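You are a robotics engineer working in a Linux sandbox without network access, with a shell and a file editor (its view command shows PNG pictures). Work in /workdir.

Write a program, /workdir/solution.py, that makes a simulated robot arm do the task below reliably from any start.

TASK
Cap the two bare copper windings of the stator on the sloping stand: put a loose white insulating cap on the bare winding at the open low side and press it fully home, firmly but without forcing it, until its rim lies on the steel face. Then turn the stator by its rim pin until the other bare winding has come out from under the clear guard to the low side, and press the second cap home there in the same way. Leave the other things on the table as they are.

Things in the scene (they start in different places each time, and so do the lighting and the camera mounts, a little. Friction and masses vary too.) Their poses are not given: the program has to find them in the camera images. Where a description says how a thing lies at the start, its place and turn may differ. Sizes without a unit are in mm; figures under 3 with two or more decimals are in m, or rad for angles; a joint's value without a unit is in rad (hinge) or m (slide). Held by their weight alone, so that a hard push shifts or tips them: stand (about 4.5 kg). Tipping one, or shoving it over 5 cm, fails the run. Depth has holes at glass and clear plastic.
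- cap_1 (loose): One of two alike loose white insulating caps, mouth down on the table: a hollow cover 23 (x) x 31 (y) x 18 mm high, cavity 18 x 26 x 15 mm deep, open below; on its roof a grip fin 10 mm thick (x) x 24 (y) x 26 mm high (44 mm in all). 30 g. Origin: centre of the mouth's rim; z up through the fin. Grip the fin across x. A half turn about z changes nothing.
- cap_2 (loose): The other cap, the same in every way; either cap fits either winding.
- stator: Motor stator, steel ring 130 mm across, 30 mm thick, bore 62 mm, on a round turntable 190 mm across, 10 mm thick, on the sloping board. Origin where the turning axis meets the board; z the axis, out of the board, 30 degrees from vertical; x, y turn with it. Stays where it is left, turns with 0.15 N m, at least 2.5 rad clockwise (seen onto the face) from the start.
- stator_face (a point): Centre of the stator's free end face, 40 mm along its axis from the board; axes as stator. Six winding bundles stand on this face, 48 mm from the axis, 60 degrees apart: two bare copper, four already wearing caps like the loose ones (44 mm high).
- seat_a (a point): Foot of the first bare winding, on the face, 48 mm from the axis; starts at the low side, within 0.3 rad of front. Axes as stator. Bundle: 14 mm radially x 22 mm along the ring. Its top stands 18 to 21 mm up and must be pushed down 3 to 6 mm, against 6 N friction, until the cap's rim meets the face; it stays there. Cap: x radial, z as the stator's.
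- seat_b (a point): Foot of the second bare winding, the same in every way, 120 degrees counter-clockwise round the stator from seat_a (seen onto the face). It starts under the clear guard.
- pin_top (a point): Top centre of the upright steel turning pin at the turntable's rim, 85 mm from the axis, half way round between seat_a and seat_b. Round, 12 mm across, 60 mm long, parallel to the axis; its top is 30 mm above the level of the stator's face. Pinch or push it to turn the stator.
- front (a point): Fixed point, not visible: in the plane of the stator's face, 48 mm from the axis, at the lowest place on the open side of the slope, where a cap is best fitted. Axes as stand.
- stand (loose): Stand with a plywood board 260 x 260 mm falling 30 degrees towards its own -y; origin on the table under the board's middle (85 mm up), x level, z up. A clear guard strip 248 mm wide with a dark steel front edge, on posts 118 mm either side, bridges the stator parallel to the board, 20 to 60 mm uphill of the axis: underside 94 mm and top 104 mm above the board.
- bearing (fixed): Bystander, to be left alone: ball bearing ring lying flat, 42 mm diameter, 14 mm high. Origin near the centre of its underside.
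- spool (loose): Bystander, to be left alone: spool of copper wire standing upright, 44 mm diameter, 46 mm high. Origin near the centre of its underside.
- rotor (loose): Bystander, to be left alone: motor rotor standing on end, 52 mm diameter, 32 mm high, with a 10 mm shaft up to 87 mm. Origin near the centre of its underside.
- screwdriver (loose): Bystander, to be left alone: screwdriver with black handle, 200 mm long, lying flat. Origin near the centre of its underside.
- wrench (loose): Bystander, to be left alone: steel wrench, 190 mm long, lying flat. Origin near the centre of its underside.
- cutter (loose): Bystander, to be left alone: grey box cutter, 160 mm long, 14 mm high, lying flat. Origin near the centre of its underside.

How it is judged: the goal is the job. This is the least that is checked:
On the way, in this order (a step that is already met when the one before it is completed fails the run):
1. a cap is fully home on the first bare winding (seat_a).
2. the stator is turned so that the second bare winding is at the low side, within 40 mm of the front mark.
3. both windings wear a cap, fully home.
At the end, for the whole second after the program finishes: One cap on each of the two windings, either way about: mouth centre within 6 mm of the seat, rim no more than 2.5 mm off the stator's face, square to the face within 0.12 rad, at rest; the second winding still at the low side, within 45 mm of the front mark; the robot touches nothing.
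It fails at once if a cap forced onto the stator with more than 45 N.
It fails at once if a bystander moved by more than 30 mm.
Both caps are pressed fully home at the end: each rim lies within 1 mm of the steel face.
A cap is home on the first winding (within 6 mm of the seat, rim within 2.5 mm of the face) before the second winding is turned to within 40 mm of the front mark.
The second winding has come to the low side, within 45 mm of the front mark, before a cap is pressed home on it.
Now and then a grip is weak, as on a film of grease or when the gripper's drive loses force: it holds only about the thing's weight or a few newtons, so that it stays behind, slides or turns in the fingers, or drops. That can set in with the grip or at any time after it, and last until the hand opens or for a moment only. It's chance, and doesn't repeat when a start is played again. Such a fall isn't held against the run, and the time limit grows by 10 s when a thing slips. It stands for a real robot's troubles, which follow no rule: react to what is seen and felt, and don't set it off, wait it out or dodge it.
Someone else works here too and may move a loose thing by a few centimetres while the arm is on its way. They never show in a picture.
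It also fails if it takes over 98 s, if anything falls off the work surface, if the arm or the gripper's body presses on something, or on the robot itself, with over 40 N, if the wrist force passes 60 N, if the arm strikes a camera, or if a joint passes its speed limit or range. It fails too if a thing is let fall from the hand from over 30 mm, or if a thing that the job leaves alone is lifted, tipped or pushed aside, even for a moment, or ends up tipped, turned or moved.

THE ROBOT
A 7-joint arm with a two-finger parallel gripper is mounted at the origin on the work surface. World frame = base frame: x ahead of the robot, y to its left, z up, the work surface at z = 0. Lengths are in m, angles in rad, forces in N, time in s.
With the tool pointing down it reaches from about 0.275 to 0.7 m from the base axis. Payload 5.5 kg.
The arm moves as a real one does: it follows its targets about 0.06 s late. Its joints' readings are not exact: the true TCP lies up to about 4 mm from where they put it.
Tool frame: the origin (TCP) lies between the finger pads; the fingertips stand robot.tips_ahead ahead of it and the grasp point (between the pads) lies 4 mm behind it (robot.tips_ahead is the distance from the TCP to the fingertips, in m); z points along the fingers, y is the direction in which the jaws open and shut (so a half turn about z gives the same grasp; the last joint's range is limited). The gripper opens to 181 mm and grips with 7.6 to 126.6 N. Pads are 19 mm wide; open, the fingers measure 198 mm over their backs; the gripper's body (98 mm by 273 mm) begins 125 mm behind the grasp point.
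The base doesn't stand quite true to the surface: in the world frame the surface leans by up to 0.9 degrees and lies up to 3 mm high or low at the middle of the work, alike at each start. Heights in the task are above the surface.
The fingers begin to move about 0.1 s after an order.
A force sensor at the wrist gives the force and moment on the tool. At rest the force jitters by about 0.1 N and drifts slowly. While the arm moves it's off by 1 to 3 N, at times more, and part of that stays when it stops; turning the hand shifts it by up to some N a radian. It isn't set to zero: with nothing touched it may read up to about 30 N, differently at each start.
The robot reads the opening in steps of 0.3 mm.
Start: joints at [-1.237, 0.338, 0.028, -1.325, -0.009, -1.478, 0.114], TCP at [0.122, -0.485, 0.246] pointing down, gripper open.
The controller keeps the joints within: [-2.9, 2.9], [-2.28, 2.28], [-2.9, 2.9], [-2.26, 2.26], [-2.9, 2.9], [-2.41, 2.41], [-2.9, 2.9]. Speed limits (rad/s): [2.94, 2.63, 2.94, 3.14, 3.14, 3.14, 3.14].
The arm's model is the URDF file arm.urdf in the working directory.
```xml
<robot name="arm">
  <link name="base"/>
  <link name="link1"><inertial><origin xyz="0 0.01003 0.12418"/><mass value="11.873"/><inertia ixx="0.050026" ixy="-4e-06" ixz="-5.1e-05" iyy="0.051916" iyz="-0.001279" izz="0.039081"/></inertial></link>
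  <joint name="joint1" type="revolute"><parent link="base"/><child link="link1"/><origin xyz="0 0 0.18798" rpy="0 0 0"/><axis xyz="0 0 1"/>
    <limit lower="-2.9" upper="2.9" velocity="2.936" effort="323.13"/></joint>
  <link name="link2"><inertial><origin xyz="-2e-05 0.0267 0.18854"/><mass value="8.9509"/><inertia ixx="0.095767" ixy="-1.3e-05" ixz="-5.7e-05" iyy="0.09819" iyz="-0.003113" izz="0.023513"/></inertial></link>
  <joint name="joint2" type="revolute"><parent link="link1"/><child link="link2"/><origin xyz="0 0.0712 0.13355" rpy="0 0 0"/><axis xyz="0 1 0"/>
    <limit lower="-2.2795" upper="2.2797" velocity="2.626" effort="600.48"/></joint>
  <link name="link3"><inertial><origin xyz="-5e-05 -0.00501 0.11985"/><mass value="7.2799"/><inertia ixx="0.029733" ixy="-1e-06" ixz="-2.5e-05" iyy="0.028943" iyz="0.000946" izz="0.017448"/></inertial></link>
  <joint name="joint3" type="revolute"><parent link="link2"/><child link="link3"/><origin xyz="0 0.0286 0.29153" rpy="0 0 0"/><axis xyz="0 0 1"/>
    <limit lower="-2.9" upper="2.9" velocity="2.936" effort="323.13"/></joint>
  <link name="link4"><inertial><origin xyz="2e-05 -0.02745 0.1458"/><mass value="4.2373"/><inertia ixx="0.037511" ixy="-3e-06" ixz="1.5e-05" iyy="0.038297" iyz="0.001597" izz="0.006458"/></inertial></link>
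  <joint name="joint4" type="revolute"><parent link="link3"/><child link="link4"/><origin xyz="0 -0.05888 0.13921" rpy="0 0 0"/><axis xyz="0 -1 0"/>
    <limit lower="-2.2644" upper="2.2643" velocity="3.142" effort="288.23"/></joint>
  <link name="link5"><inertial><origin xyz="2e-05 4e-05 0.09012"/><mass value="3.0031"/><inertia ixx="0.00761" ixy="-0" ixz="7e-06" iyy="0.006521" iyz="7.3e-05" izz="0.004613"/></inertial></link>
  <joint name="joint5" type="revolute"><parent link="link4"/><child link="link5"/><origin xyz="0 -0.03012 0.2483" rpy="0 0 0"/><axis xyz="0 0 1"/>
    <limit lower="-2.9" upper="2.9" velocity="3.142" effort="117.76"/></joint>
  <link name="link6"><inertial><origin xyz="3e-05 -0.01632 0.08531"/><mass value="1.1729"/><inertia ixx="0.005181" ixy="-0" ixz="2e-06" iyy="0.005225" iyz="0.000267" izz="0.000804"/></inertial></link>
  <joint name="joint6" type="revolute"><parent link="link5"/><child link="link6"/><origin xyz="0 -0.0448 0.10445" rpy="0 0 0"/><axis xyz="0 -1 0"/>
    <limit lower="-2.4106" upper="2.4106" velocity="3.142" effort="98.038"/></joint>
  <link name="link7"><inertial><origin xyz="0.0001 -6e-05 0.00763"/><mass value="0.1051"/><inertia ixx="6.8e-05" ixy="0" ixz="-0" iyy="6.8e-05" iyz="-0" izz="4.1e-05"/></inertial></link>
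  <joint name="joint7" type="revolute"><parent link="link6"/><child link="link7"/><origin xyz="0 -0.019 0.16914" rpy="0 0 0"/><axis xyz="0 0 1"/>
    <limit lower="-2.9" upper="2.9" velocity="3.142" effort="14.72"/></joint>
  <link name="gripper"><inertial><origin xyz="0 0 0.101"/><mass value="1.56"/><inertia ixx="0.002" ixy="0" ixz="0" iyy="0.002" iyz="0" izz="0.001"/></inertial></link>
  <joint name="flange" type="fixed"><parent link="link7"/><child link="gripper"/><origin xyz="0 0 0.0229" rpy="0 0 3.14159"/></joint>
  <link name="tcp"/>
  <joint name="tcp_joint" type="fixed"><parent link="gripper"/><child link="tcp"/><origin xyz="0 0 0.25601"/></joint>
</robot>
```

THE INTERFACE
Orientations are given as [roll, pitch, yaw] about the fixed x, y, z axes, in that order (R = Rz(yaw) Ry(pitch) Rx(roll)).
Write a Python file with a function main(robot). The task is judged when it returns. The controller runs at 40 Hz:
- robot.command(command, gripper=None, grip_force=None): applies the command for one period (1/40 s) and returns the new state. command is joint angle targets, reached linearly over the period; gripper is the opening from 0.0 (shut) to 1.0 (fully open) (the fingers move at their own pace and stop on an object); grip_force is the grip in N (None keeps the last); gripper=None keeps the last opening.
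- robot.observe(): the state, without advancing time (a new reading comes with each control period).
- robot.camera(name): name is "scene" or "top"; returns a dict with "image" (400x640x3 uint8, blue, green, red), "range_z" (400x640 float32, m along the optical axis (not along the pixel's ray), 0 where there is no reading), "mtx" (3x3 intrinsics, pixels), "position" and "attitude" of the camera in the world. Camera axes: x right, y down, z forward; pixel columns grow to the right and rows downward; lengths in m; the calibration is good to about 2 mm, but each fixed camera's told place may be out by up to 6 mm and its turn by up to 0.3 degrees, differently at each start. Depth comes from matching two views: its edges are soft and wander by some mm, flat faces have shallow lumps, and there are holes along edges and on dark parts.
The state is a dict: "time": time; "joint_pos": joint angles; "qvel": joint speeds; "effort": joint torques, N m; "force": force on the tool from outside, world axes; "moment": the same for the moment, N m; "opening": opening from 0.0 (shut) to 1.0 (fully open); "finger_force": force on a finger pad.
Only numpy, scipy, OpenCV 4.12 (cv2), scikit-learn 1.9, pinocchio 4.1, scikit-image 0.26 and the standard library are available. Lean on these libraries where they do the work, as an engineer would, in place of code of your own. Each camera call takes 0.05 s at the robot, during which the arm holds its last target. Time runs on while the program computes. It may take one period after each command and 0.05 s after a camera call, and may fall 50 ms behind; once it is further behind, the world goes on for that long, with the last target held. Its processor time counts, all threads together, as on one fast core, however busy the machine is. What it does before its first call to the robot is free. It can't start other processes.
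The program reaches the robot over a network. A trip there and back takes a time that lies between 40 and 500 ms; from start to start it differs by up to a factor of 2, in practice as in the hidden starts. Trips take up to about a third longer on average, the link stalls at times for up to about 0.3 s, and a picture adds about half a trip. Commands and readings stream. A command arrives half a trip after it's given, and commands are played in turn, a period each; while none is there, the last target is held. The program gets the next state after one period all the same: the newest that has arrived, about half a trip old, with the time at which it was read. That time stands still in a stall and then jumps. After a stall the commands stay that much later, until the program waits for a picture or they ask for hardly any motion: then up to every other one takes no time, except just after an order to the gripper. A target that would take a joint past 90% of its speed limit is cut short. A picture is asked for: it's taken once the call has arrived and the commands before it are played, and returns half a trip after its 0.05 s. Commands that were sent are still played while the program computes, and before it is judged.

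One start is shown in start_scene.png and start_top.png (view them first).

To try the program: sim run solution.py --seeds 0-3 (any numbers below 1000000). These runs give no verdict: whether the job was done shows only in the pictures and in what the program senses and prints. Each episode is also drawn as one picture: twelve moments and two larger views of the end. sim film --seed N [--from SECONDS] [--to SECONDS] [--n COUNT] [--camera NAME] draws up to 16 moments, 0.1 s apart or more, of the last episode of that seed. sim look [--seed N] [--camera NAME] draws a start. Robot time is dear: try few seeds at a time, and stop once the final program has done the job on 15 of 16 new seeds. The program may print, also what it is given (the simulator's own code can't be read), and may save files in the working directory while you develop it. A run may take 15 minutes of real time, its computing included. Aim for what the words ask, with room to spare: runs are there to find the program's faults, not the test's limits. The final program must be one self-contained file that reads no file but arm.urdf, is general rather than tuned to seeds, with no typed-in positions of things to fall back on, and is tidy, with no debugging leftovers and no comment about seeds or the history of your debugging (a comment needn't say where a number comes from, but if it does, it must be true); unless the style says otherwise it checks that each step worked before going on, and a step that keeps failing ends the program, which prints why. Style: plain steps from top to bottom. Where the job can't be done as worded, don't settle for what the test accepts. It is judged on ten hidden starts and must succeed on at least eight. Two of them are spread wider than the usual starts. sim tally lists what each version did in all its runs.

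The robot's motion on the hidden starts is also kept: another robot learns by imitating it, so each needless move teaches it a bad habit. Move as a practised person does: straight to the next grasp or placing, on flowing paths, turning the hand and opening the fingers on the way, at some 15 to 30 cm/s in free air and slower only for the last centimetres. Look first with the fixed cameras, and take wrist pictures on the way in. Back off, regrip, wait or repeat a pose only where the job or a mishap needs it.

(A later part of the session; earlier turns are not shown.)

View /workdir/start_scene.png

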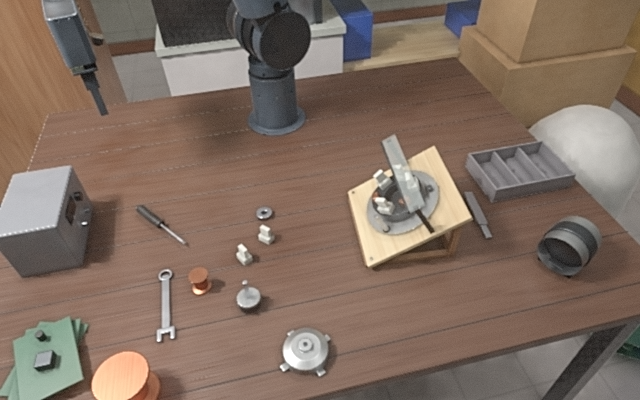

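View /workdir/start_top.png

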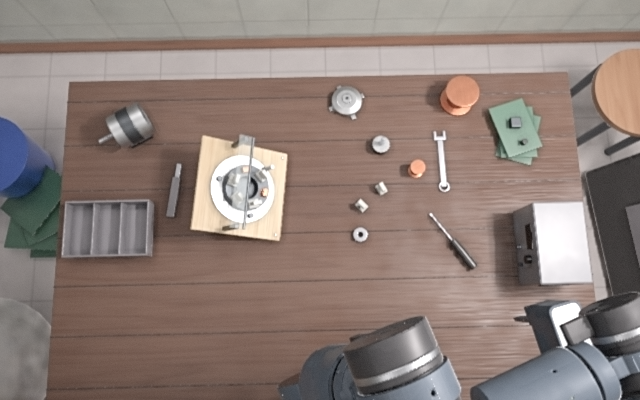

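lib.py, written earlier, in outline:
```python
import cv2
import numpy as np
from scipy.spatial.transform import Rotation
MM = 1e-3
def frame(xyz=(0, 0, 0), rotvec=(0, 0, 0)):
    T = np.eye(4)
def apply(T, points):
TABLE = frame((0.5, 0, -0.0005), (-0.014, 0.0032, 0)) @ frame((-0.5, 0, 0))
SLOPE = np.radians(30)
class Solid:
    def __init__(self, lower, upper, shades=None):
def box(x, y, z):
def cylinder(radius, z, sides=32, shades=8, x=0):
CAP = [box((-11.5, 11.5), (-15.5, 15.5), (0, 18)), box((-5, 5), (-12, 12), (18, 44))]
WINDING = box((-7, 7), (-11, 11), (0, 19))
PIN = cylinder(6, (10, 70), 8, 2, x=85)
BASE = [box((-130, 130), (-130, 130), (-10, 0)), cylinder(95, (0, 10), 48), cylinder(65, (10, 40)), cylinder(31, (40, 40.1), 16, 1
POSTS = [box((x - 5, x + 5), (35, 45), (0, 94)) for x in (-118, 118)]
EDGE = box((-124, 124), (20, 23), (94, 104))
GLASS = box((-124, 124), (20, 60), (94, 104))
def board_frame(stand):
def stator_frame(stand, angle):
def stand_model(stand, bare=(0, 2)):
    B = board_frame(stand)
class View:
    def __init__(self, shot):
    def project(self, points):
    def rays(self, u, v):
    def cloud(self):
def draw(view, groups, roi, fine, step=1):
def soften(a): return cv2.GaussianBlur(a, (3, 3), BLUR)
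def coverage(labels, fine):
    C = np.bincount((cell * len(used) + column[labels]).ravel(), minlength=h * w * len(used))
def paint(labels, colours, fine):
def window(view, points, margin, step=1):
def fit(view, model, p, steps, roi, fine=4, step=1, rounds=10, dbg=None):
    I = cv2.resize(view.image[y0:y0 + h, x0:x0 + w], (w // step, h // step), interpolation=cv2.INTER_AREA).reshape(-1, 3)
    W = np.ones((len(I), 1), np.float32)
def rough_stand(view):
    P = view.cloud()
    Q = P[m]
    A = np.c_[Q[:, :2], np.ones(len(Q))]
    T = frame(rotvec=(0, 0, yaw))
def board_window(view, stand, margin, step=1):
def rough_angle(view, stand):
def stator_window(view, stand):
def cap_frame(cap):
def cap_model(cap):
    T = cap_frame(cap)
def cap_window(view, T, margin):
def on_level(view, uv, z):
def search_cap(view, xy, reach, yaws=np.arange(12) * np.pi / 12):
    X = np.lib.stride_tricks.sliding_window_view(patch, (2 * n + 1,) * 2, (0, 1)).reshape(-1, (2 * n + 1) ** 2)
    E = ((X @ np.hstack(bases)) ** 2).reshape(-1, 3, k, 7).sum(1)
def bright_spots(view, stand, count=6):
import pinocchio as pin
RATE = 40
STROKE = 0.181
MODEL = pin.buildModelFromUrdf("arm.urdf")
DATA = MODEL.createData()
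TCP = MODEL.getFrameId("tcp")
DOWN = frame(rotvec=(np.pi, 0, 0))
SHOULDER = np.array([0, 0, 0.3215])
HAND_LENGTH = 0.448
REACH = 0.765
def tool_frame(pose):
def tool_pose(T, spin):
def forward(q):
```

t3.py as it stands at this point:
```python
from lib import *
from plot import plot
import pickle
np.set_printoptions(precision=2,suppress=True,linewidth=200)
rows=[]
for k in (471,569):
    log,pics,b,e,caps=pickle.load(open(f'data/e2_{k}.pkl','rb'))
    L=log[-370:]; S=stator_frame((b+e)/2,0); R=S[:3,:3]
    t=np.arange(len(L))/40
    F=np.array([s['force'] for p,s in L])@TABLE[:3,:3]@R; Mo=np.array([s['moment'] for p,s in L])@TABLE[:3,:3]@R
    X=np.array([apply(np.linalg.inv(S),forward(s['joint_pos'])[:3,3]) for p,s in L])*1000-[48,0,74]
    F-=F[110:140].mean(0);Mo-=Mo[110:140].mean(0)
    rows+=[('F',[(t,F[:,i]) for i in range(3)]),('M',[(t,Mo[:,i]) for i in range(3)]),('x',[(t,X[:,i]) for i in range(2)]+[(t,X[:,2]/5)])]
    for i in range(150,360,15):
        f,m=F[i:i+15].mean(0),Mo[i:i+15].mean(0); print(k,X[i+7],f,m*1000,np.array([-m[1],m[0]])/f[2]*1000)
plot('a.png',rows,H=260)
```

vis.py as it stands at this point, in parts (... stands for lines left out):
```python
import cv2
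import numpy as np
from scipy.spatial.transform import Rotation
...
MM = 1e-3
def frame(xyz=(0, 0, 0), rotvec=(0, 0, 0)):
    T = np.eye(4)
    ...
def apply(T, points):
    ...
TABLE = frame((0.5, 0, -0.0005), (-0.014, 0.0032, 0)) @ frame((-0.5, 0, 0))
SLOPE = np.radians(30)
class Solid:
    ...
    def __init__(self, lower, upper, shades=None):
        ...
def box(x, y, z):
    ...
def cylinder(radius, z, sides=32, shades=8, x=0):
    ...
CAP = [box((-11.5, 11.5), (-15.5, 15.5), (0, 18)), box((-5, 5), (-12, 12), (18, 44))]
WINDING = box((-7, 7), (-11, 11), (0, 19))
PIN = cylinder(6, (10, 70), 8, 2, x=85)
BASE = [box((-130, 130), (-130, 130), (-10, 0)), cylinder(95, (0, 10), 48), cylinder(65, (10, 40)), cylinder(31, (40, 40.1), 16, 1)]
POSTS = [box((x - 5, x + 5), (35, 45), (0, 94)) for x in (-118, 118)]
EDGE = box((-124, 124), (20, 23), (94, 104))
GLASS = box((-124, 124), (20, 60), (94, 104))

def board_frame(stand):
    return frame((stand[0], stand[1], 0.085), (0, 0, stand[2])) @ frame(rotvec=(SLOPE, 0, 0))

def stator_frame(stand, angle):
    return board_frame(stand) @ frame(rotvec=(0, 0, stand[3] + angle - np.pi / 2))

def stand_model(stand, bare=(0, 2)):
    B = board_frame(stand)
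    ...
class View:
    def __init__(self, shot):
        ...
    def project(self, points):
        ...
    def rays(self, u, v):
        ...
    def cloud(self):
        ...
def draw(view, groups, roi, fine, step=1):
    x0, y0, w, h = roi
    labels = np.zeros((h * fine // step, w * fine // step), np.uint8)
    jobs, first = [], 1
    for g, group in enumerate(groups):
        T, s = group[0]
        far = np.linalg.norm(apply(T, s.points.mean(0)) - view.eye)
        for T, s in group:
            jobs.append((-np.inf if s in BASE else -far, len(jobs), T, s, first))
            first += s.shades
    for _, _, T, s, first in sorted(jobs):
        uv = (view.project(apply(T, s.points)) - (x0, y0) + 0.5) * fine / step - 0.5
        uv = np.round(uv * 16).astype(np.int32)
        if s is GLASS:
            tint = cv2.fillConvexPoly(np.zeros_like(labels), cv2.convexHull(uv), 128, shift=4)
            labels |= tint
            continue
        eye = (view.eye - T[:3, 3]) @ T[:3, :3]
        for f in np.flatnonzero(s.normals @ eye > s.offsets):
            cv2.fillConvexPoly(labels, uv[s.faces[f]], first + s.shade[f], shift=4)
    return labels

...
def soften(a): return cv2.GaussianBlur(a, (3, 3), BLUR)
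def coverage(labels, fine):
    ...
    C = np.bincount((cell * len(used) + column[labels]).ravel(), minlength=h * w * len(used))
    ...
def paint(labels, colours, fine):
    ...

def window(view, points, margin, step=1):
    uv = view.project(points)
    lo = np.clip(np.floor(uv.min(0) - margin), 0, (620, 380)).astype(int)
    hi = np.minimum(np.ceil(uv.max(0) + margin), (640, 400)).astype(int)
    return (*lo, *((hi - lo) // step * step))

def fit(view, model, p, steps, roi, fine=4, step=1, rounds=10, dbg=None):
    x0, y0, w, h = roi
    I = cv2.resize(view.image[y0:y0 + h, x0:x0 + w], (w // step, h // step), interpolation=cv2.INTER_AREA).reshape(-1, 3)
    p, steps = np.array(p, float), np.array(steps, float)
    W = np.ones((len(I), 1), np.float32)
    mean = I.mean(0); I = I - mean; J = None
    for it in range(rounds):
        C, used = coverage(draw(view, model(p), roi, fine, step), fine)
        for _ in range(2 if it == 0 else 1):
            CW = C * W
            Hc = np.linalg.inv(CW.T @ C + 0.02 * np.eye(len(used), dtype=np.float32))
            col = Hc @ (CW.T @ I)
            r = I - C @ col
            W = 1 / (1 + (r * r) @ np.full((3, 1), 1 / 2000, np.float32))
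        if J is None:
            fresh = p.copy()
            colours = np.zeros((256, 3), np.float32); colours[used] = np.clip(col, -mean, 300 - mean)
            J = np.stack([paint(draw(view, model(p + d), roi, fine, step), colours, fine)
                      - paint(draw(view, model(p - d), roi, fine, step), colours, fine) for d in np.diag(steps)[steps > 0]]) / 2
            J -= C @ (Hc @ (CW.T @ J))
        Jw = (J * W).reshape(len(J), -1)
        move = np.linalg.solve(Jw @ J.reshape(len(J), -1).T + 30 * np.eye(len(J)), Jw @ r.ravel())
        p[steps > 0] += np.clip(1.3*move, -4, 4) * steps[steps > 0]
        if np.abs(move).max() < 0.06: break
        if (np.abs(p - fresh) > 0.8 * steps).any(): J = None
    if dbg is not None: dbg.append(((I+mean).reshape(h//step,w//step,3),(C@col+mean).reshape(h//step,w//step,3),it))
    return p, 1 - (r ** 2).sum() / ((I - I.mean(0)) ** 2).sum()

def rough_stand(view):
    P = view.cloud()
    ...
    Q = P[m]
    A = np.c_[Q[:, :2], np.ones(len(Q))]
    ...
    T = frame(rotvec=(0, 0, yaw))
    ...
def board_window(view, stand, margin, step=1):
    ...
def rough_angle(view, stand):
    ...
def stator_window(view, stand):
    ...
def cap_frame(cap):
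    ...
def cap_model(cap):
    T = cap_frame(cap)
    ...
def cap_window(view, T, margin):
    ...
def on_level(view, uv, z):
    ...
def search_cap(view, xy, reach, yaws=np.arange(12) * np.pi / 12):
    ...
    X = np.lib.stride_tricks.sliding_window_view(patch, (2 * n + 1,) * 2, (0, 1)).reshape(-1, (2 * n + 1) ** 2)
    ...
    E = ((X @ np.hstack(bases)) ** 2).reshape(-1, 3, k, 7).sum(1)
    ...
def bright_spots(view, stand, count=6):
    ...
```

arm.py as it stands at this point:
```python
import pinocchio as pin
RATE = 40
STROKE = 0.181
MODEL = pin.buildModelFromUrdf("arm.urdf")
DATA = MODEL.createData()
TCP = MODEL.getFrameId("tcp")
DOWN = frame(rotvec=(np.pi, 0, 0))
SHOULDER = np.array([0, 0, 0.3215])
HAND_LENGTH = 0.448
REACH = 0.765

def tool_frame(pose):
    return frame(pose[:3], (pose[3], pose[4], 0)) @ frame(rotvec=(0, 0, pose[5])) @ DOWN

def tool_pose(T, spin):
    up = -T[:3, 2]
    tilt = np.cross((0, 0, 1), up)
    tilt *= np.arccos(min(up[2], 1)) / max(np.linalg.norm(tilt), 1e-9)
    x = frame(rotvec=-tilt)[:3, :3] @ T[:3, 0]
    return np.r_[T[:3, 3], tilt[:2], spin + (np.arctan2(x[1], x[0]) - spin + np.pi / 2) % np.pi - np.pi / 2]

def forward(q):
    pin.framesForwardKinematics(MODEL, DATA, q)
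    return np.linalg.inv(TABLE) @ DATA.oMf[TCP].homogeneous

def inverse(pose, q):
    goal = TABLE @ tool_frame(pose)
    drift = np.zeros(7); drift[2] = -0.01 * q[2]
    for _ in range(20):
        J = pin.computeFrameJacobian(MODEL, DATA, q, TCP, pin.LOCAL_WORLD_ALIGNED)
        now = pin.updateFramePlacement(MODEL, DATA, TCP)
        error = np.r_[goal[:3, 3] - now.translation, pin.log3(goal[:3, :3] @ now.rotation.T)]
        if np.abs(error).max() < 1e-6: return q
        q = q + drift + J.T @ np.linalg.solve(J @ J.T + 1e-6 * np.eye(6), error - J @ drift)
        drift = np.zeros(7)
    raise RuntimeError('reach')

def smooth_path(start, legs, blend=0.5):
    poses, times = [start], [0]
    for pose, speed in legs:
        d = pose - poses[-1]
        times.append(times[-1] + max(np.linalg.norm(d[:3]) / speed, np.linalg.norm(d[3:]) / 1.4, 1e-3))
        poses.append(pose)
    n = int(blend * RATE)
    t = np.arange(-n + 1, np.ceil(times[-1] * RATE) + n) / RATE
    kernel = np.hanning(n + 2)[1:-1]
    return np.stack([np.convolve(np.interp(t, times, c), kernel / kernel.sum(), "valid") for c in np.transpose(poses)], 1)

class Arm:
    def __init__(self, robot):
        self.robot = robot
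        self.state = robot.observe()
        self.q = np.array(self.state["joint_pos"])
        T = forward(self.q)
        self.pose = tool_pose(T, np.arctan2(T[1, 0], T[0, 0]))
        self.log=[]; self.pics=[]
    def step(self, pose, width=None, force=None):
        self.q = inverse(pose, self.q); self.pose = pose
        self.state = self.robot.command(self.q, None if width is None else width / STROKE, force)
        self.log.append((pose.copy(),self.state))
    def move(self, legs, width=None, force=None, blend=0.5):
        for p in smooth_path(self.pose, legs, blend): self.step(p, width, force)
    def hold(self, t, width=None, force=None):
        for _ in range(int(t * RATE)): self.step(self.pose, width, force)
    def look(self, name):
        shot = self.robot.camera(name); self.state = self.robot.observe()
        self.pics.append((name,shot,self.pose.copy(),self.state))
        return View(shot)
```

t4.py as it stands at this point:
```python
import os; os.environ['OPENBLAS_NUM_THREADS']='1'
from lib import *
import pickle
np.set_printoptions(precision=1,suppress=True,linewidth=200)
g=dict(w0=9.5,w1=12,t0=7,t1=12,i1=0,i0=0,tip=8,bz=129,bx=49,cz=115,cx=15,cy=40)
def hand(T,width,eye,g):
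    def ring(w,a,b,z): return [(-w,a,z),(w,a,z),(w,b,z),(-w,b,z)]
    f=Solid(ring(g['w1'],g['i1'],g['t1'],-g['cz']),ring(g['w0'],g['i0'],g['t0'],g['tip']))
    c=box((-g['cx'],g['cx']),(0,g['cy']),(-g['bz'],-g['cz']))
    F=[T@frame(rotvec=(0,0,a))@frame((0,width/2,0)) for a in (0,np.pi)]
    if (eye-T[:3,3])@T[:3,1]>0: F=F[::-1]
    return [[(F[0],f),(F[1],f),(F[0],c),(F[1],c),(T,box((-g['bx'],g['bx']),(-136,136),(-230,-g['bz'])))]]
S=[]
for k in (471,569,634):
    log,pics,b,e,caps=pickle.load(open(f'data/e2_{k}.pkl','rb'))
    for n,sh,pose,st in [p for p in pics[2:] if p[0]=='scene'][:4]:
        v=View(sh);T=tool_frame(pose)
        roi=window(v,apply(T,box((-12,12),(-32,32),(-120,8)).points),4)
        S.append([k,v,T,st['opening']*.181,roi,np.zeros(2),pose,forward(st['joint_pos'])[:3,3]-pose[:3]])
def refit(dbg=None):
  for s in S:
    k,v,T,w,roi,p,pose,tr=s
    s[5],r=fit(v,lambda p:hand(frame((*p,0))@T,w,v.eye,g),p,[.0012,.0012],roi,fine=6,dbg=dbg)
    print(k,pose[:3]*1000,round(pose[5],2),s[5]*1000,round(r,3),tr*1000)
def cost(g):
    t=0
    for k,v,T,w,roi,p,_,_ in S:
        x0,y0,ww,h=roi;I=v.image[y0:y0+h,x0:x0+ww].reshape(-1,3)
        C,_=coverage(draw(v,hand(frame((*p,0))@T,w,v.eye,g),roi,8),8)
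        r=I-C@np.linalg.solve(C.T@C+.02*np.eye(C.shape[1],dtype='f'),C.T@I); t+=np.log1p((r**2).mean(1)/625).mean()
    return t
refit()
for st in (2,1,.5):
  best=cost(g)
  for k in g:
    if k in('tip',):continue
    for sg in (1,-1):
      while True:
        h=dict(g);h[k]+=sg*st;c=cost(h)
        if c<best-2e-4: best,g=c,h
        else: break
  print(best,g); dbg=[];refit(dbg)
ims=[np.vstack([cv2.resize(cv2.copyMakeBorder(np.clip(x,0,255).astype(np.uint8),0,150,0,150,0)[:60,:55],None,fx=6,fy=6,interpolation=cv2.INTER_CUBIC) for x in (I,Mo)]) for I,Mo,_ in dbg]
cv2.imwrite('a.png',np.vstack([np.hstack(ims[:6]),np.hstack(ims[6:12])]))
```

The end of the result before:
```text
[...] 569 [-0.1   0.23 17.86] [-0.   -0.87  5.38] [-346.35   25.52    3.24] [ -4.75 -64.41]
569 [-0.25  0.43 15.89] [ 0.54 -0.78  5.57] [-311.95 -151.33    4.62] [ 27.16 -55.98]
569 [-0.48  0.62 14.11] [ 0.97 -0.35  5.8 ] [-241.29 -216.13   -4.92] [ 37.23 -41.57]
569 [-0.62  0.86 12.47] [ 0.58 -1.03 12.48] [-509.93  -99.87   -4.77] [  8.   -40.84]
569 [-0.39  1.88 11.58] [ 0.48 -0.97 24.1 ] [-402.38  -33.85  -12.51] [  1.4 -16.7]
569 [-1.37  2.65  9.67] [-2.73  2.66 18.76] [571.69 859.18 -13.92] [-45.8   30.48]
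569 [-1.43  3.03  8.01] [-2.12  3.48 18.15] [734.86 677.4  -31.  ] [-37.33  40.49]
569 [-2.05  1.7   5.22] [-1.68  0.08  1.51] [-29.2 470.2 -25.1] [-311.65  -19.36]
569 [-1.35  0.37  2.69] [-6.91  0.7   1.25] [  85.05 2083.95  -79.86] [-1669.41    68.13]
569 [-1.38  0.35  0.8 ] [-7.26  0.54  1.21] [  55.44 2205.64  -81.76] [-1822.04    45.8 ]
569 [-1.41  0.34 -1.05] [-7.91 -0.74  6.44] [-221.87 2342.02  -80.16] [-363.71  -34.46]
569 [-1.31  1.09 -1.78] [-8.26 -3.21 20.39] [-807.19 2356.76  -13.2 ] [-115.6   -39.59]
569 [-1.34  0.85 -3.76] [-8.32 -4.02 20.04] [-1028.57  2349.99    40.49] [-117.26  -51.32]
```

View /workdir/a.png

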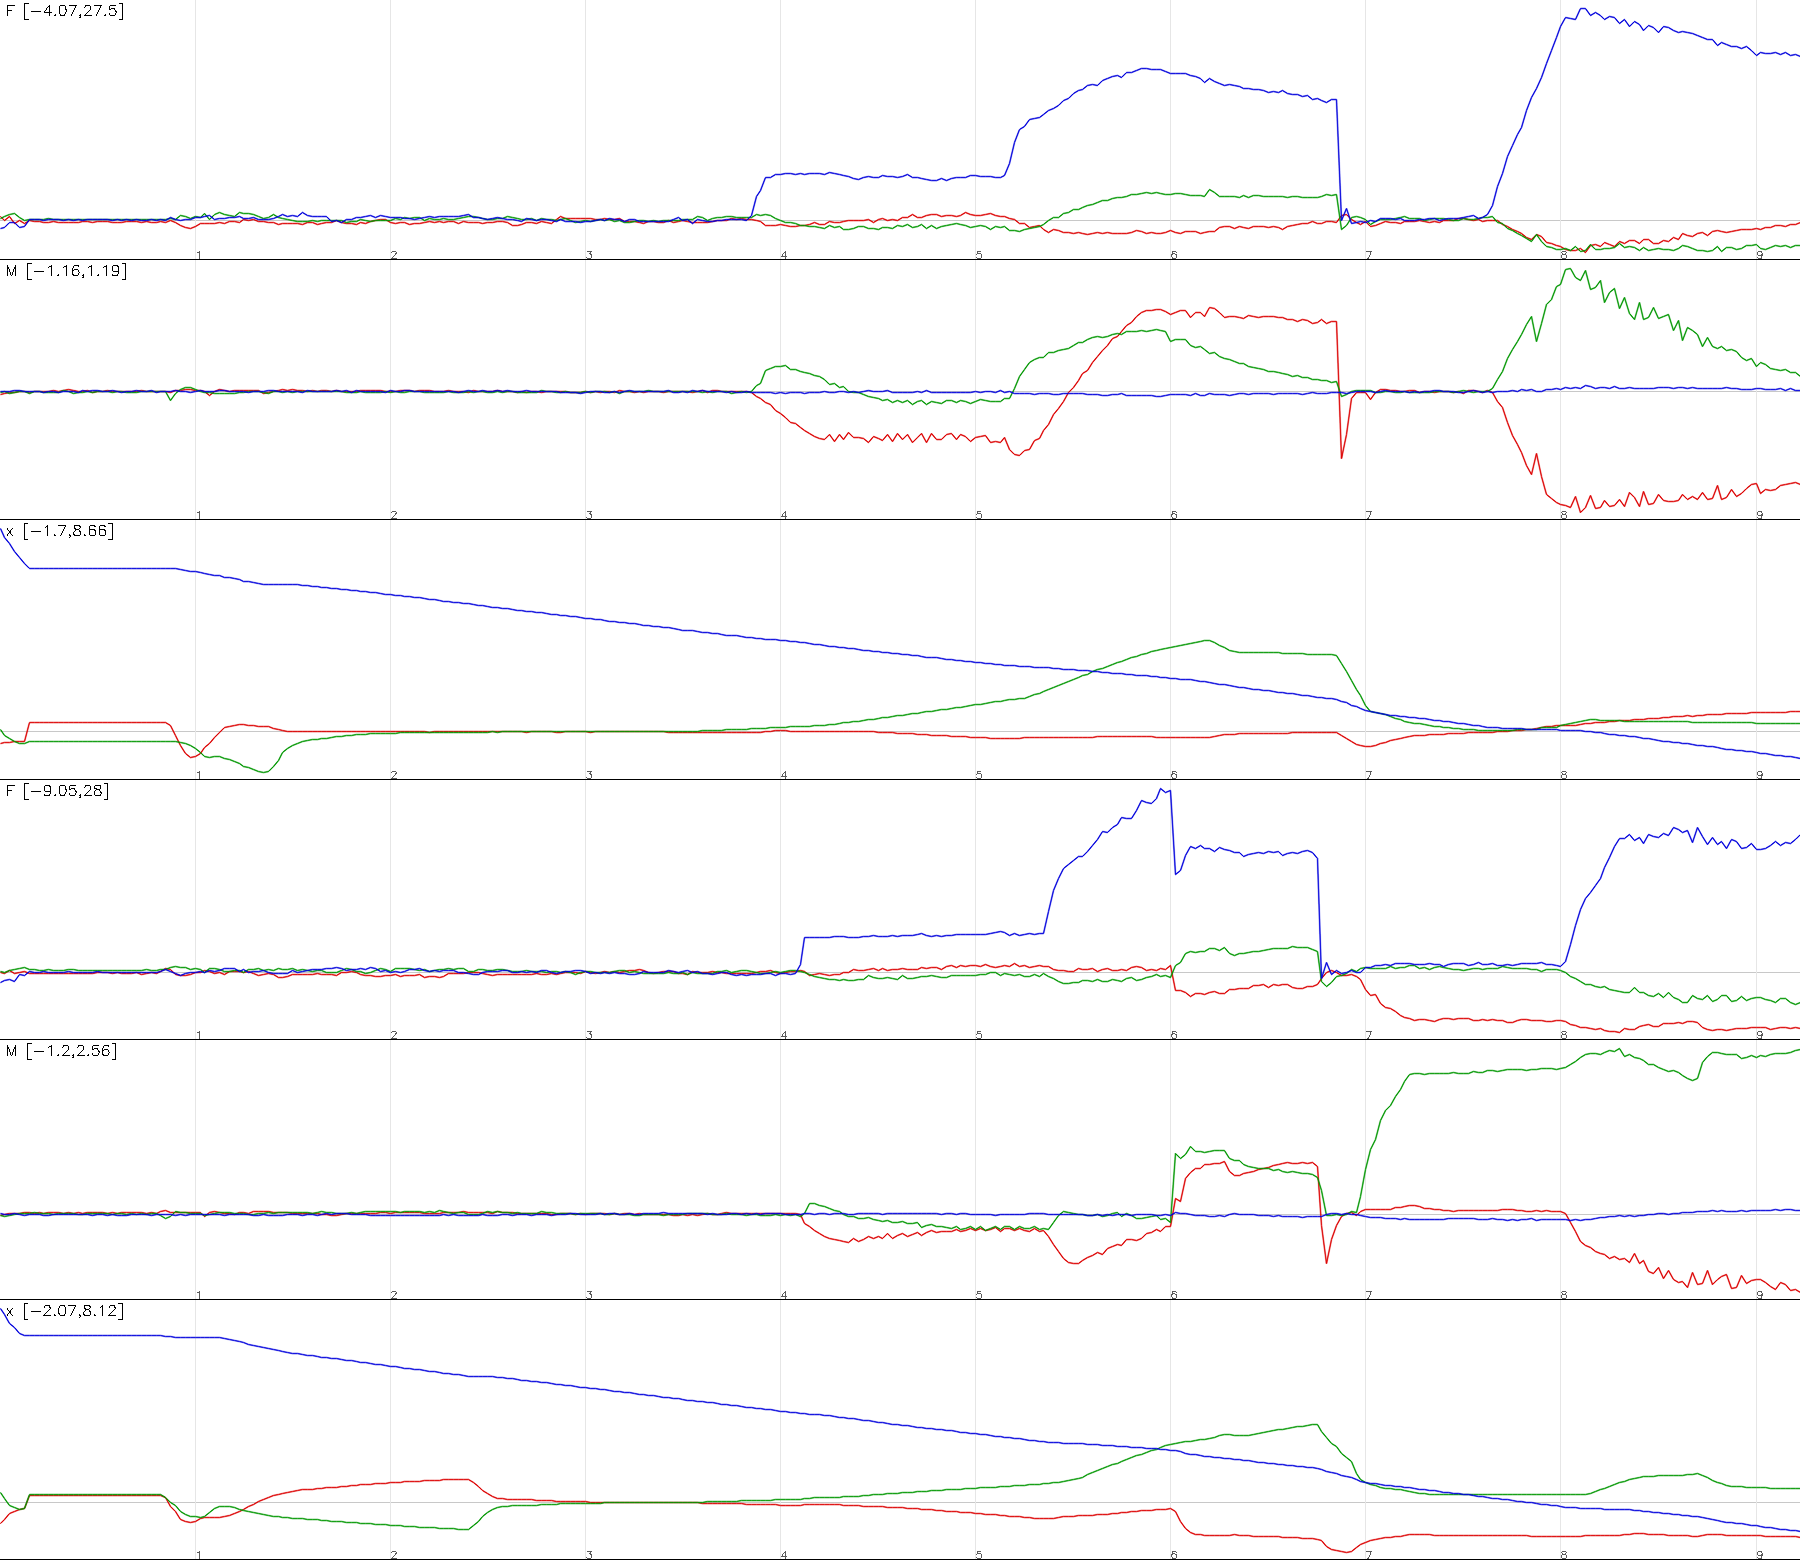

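```bash
cd /workdir; python - <<'E'
s=open('vis.py').read()
s=s.replace('''        if s is GLASS:''','''        if s in BLINDS:
            cv2.fillConvexPoly(labels, cv2.convexHull(uv), HIDDEN, shift=4)
            continue
        if s is GLASS:''')
s=s.replace("def board_frame",'''FINGER = Solid([(-11.5, 2, -100), (11.5, 2, -100), (11.5, 14, -100), (-11.5, 14, -100)], [(-9, 0.5, 8), (9, 0.5, 8), (9, 7, 8), (-9, 7, 8)])
BLINDS = [box((-22, 22), (-70, 70), (-130, -92)), box((-45, 45), (-142, 142), (-330, -122))]
HIDDEN = 127

def hand_model(view, T, width, cap=None):
    side = np.sign((view.eye - T[:3, 3]) @ T[:3, 1])
    far, near = [(T @ frame(rotvec=(0, 0, np.pi * (s < 0))) @ frame((0, width / 2, 0)), FINGER) for s in (-side, side)]
    parts = [far, near] if cap is None else [(cap, CAP[0]), far, (cap, CAP[1]), near]
    return [parts + [(T, s) for s in BLINDS]]

def board_frame''')
s=s.replace("-np.inf if s in BASE else -far","-np.inf if s in BASE else np.inf if group[-1][1] in BLINDS else -far")
s=s.replace("rounds=10, dbg=None):","rounds=10, dbg=None, spread=None):")
s=s.replace("    mean = I.mean(0); I = I - mean; J = None","    mean = I.mean(0); I = I - mean; J = None; free = steps > 0; start = p.copy()\n    pull = np.zeros(free.sum()) if spread is None else (40 * steps / np.array(spread))[free] ** 2")
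s=s.replace("        for _ in range(2 if it == 0 else 1):\n","        seen = C[:, used % 128 == HIDDEN].sum(1, keepdims=True) < 0.05\n        for _ in range(2 if it == 0 else 1):\n            W *= seen\n")
s=s.replace("W = 1 / (1 + (r","W = seen / (1 + (r")
s=s.replace("30 * np.eye(len(J)), Jw @ r.ravel())","np.diag(30 + pull), Jw @ r.ravel() - pull * (p - start)[free] / steps[free])")
s=s.replace("    return p, 1 - (r ** 2).sum() / ((I - I.mean(0)) ** 2).sum()","    seen=seen[:,0]\n    return p, 1 - (r[seen] ** 2).sum() / (I[seen].var(0).sum()*seen.sum())")
s+='''
def slide_match(view, groups, roi, reach, ceiling=255):
    x0, y0, w, h = roi
    C, used = coverage(draw(view, groups, roi, 3), 3)
    seen = C[:, used == HIDDEN].sum(1) < 0.05
    C = C[:, (used != 0) & (used != HIDDEN)]
    mask = (cv2.dilate(np.uint8(C.sum(1) * seen > 0.5).reshape(h, w), np.ones((7, 7))).ravel() * seen).astype(np.float32)
    Q = np.linalg.qr(np.c_[mask, C[:, mask @ C > 4] * mask[:, None]])[0]
    patch = cv2.getRectSubPix(view.image, (w + 2 * reach, h + 2 * reach), (x0 + (w - 1) / 2, y0 + (h - 1) / 2))
    X = np.lib.stride_tricks.sliding_window_view(np.minimum(patch, ceiling) - 128, (h, w), (0, 1)).reshape(-1, h * w)
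    E = ((X @ Q) ** 2).reshape(-1, 3, Q.shape[1]).sum(1)
    total = ((X * X) @ mask).reshape(-1, 3).sum(1) - E[:, 0]
    score = E[:, 1:].sum(1) / (total + 40000)
    dv, du = divmod(np.argmax(score), 2 * reach + 1)
    return np.array([du, dv]) - reach, score.max()
'''
open('vis.py','w').write(s)
s=open('arm.py').read()
s=s.replace("    return np.linalg.inv(TABLE) @ DATA.oMf[TCP].homogeneous","    T = np.linalg.inv(TABLE) @ DATA.oMf[TCP].homogeneous\n    T[2, 3] -= sag(T[:2, 3])\n    return T")
s=s.replace("goal = TABLE @ tool_frame(pose)","goal = TABLE @ frame((0, 0, sag(pose[:2]))) @ tool_frame(pose)")
s=s.replace("def forward","def sag(xy):\n    return 0.0045 * np.hypot(*xy) - 0.0012\n\ndef forward")
open('arm.py','w').write(s)
E
cat vis.py arm.py > lib.py
cat > t4.py <<'E'
import os; os.environ['OPENBLAS_NUM_THREADS']='1'
from lib import *
import pickle,copy,time
np.set_printoptions(precision=1,suppress=True,linewidth=200)
dbg=[];dbg2=[]
for k in (471,569,634):
    log,pics,b,e,caps=pickle.load(open(f'data/e2_{k}.pkl','rb'))
    P=[p for p in pics[2:] if p[0]=='scene']
    for n,sh,pose,st in P[:4]:
        v=View(sh);T=frame((*(e-b)[:2]/2,0))@forward(st['joint_pos']);w=st['opening']*.181
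        roi=window(v,apply(T,box((-10,10),(-w*500-8,w*500+8),(-60,8)).points),5)
        x0,y0,ww,h=roi; v.image=np.minimum(v.image,np.percentile(v.image[y0:y0+h,x0:x0+ww].reshape(-1,3),70,axis=0).astype('f'))
        sft,sc=slide_match(v,hand_model(v,T,w),roi,6)
        p=(on_level(v,v.project(T[:3,3])+sft,T[2,3])-T[:3,3])[:2]
        roi=(x0+sft[0],y0+sft[1],ww,h)
        p2,r=fit(v,lambda p:hand_model(v,frame((*p,0))@T,w),p,[.0012,.0012],roi,fine=6,dbg=dbg)
        print(k,pose[:3]*1000,round(pose[5],2),(p+(e-b)[:2]/2)*1000,round(sc,2),(p2+(e-b)[:2]/2)*1000,round(r,3))
    off=p2+(e-b)[:2]/2
    for j,(n,sh,pose,st) in enumerate(P[4:]):
        v=View(sh);T=forward(st['joint_pos']);w=.01
        if j==0:
            H=np.linalg.inv(T)@frame((*T[:2,3],0))@frame(rotvec=(0,0,np.arctan2(T[1,1],T[0,1])))
            g=tool_frame(pose); sl=(np.r_[caps[0][:2]+(e-b)[:2]-off,0]-T[:3,3])@T[:3,0]; print('slide from hover',sl*1000,H[:3,3]*1000)
        def model(p):
            G=frame((*p[:2],0))@T
            return (stand_model(e) if j else [])+hand_model(v,G,w,G@frame((p[2],0,p[3]),(0,p[4],0))@H)
        roi=window(v,apply(frame((*off,0))@T,box((-18,18),(-14,14),(-50,36)).points),5)
        for stp,spr in (([.001,.001,.001,0,0],[.01,.01,.005,1,1]),([.001,.001,.001,.001,.05],[.01,.01,.005,.005,.2])):
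            t=time.time();p,r=fit(v,model,[*off,0,0,0],stp,roi,fine=6,dbg=dbg2 if stp[3] else None,spread=spr)
            G=frame((*p[:2],0))@T@frame((p[2],0,p[3]),(0,p[4],0))@H
            print('  held',j,p*1000,round(r,3),'cap in seat',(apply(np.linalg.inv(stator_frame(e,0)),G[:3,3])*1000-[48,0,40]) if j else '',round(time.time()-t,3))
for fn,dbg in (('a.png',dbg),('b.png',dbg2)):
  ims=[np.vstack([cv2.resize(cv2.copyMakeBorder(np.clip(x,0,255).astype(np.uint8),0,150,0,150,0)[:50,:50],None,fx=6,fy=6,interpolation=cv2.INTER_CUBIC) for x in (I,Mo)]) for I,Mo,_ in dbg]
  n=len(ims)//2;cv2.imwrite(fn,np.vstack([np.hstack(ims[:n]),np.hstack(ims[n:2*n])]))
E
python t4.py
```

View /workdir/b.png

```text
471 [370.   0. 120.] -1.57 [ 6.8 -1.8] 0.92 [ 6.5 -1.1] 0.978
471 [ 380. -250.  120.] -1.57 [7.4 0.6] 0.69 [7.2 1.2] 0.91
471 [680.  50. 120.] -0.79 [5.  2.8] 0.9 [4.  3.7] 0.925
471 [509.9 -58.5 109. ] -0.69 [ 3.4 -1.4] 0.86 [ 5.  -1.1] 0.901
slide from hover 3.3307461877072675 [ 0.   0.  32.6]
  held 0 [ 7.1 -1.5  2.6  0.   0. ] 0.813 cap in seat  0.024
  held 0 [  7.7  -1.4   4.6  -1.1 123.9] 0.822 cap in seat  0.054
  held 1 [-7.8 -4.2 14.7  0.   0. ] 0.819 cap in seat [-0.   0.9 69.3] 0.155
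  held 1 [  -3.3   -3.9   13.7    3.3 -192.6] 0.837 cap in seat [ 0.1 -1.9 67. ] 0.184
  held 2 [ 1.2 -2.3  8.   0.   0. ] 0.873 cap in seat [-1.3  2.9 33.5] 0.08
  held 2 [ -4.7  -3.4   6.1   8.7 -56.3] 0.868 cap in seat [-0.9 -6.9 24.5] 0.327
  held 3 [ 1.3 -2.9 -3.3  0.   0. ] 0.912 cap in seat [-0.2 -7.4 -7.5] 0.184
  held 3 [  1.   -2.9  -1.1  -2.4 -56.4] 0.912 cap in seat [-0.2 -7.3 -5. ] 0.321
569 [400.  50. 120.] -1.57 [-4.9 -2.6] 0.92 [-3.3 -3. ] 0.984
569 [550. -50. 120.] -1.57 [ 8.6 -9.6] 0.34 [ 9.4 -7.8] 0.84
569 [670.   0. 120.] -0.79 [-0.2 -0.9] 0.84 [-0.7 -1.6] 0.895
569 [ 447.3 -163.6  109. ] -0.18 [-5.1 -5.6] 0.81 [-4.3 -4.7] 0.872
slide from hover 3.6390124315070884 [ 0.  -0.  32.9]
  held 0 [-5.9 -4.2  0.8  0.   0. ] 0.703 cap in seat  0.018
  held 0 [  -6.    -4.2    1.2    1.4 -109.3] 0.696 cap in seat  0.049
  held 1 [-2.4 -4.5  3.7  0.   0. ] 0.899 cap in seat [ 2.4  1.3 70.1] 0.057
  held 1 [ -2.8  -4.6   4.3   1.1 -67.8] 0.897 cap in seat [ 2.7 -0.6 69.2] 0.12
  held 2 [-3.2 -3.1  5.8  0.   0. ] 0.878 cap in seat [ 3.9  4.2 36. ] 0.069
  held 2 [ -3.3  -3.1   6.2  -0.2 -24.2] 0.879 cap in seat [ 3.9  3.8 36.2] 0.156
  held 3 [-7.3 -4.   1.1  0.   0. ] 0.846 cap in seat [ 4.4 -3.2 -4.6] 0.177
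  held 3 [-5.6 -3.7  1.5 -2.5 10. ] 0.85 cap in seat [ 3.5 -1.  -2.4] 0.221
634 [370. 100. 120.] -1.57 [-7.6  3.4] 0.86 [-6.3  2.1] 0.951
634 [ 400. -250.  120.] -1.57 [-3.4  2.1] 0.76 [-4.6  2.1] 0.937
634 [ 660. -270.  120.] -0.79 [-5.7  3.9] 0.77 [-4.4  4.5] 0.824
634 [ 560.8 -200.2  109. ] -1.07 [-9.2  4.7] 0.59 [-7.9  3.6] 0.442
```

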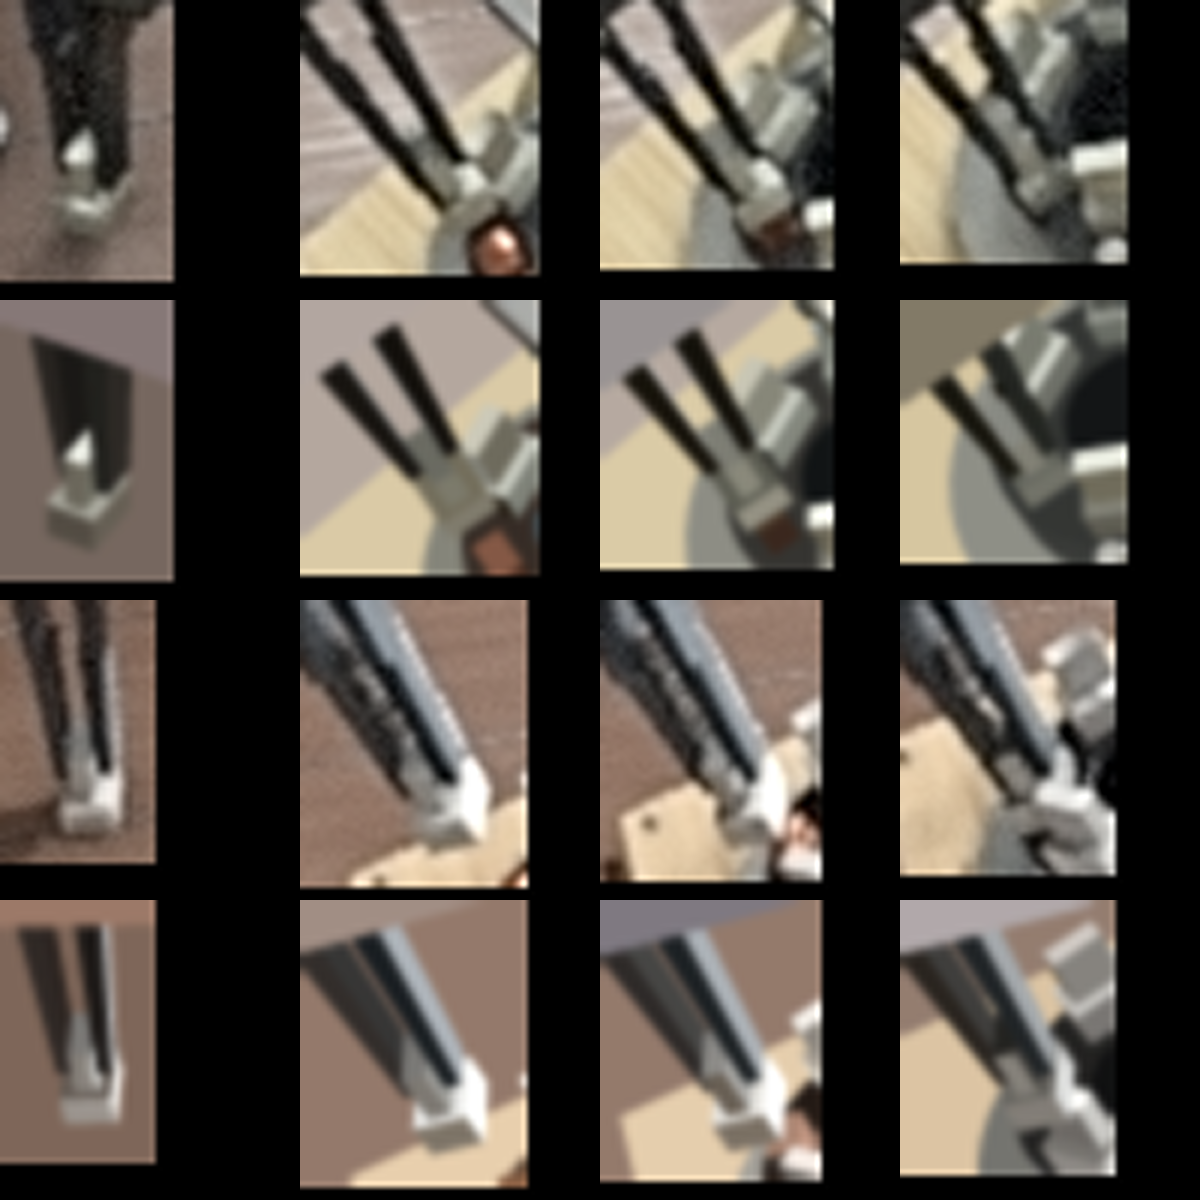

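```bash
cd /workdir; cat > t3.py <<'E'
from lib import *
import pickle
row=[];row2=[]
for k in (471,569):
    log,pics,b,e,caps=pickle.load(open(f'data/e2_{k}.pkl','rb'))
    n,sh,pose,st=[p for p in pics if p[0]=='top'][-1]
    v=View(sh);u,w=v.project(pose[:3]).astype(int);T=tool_frame(pose);d=(v.eye-T[:3,3])@T[:3,:3];print(d/d[2])
    row.append(cv2.resize(cv2.getRectSubPix(sh['image'],(130,130),(float(u),float(w))),None,fx=7,fy=7,interpolation=cv2.INTER_CUBIC))
    n,sh,pose,st=[p for p in pics if p[0]=='top'][-2]
    v=View(sh);u,w=v.project(pose[:3]).astype(int)
    row2.append(cv2.resize(cv2.getRectSubPix(sh['image'],(260,260),(float(u),float(w))),None,fx=3.5,fy=3.5,interpolation=cv2.INTER_CUBIC))
cv2.imwrite('a.png',np.vstack([np.hstack(row),np.hstack(row2)]))
E
python t3.py
```

View /workdir/a.png

```text
[0.29768868 0.47769006 1.        ]
[0.30169085 0.33094276 1.        ]
```

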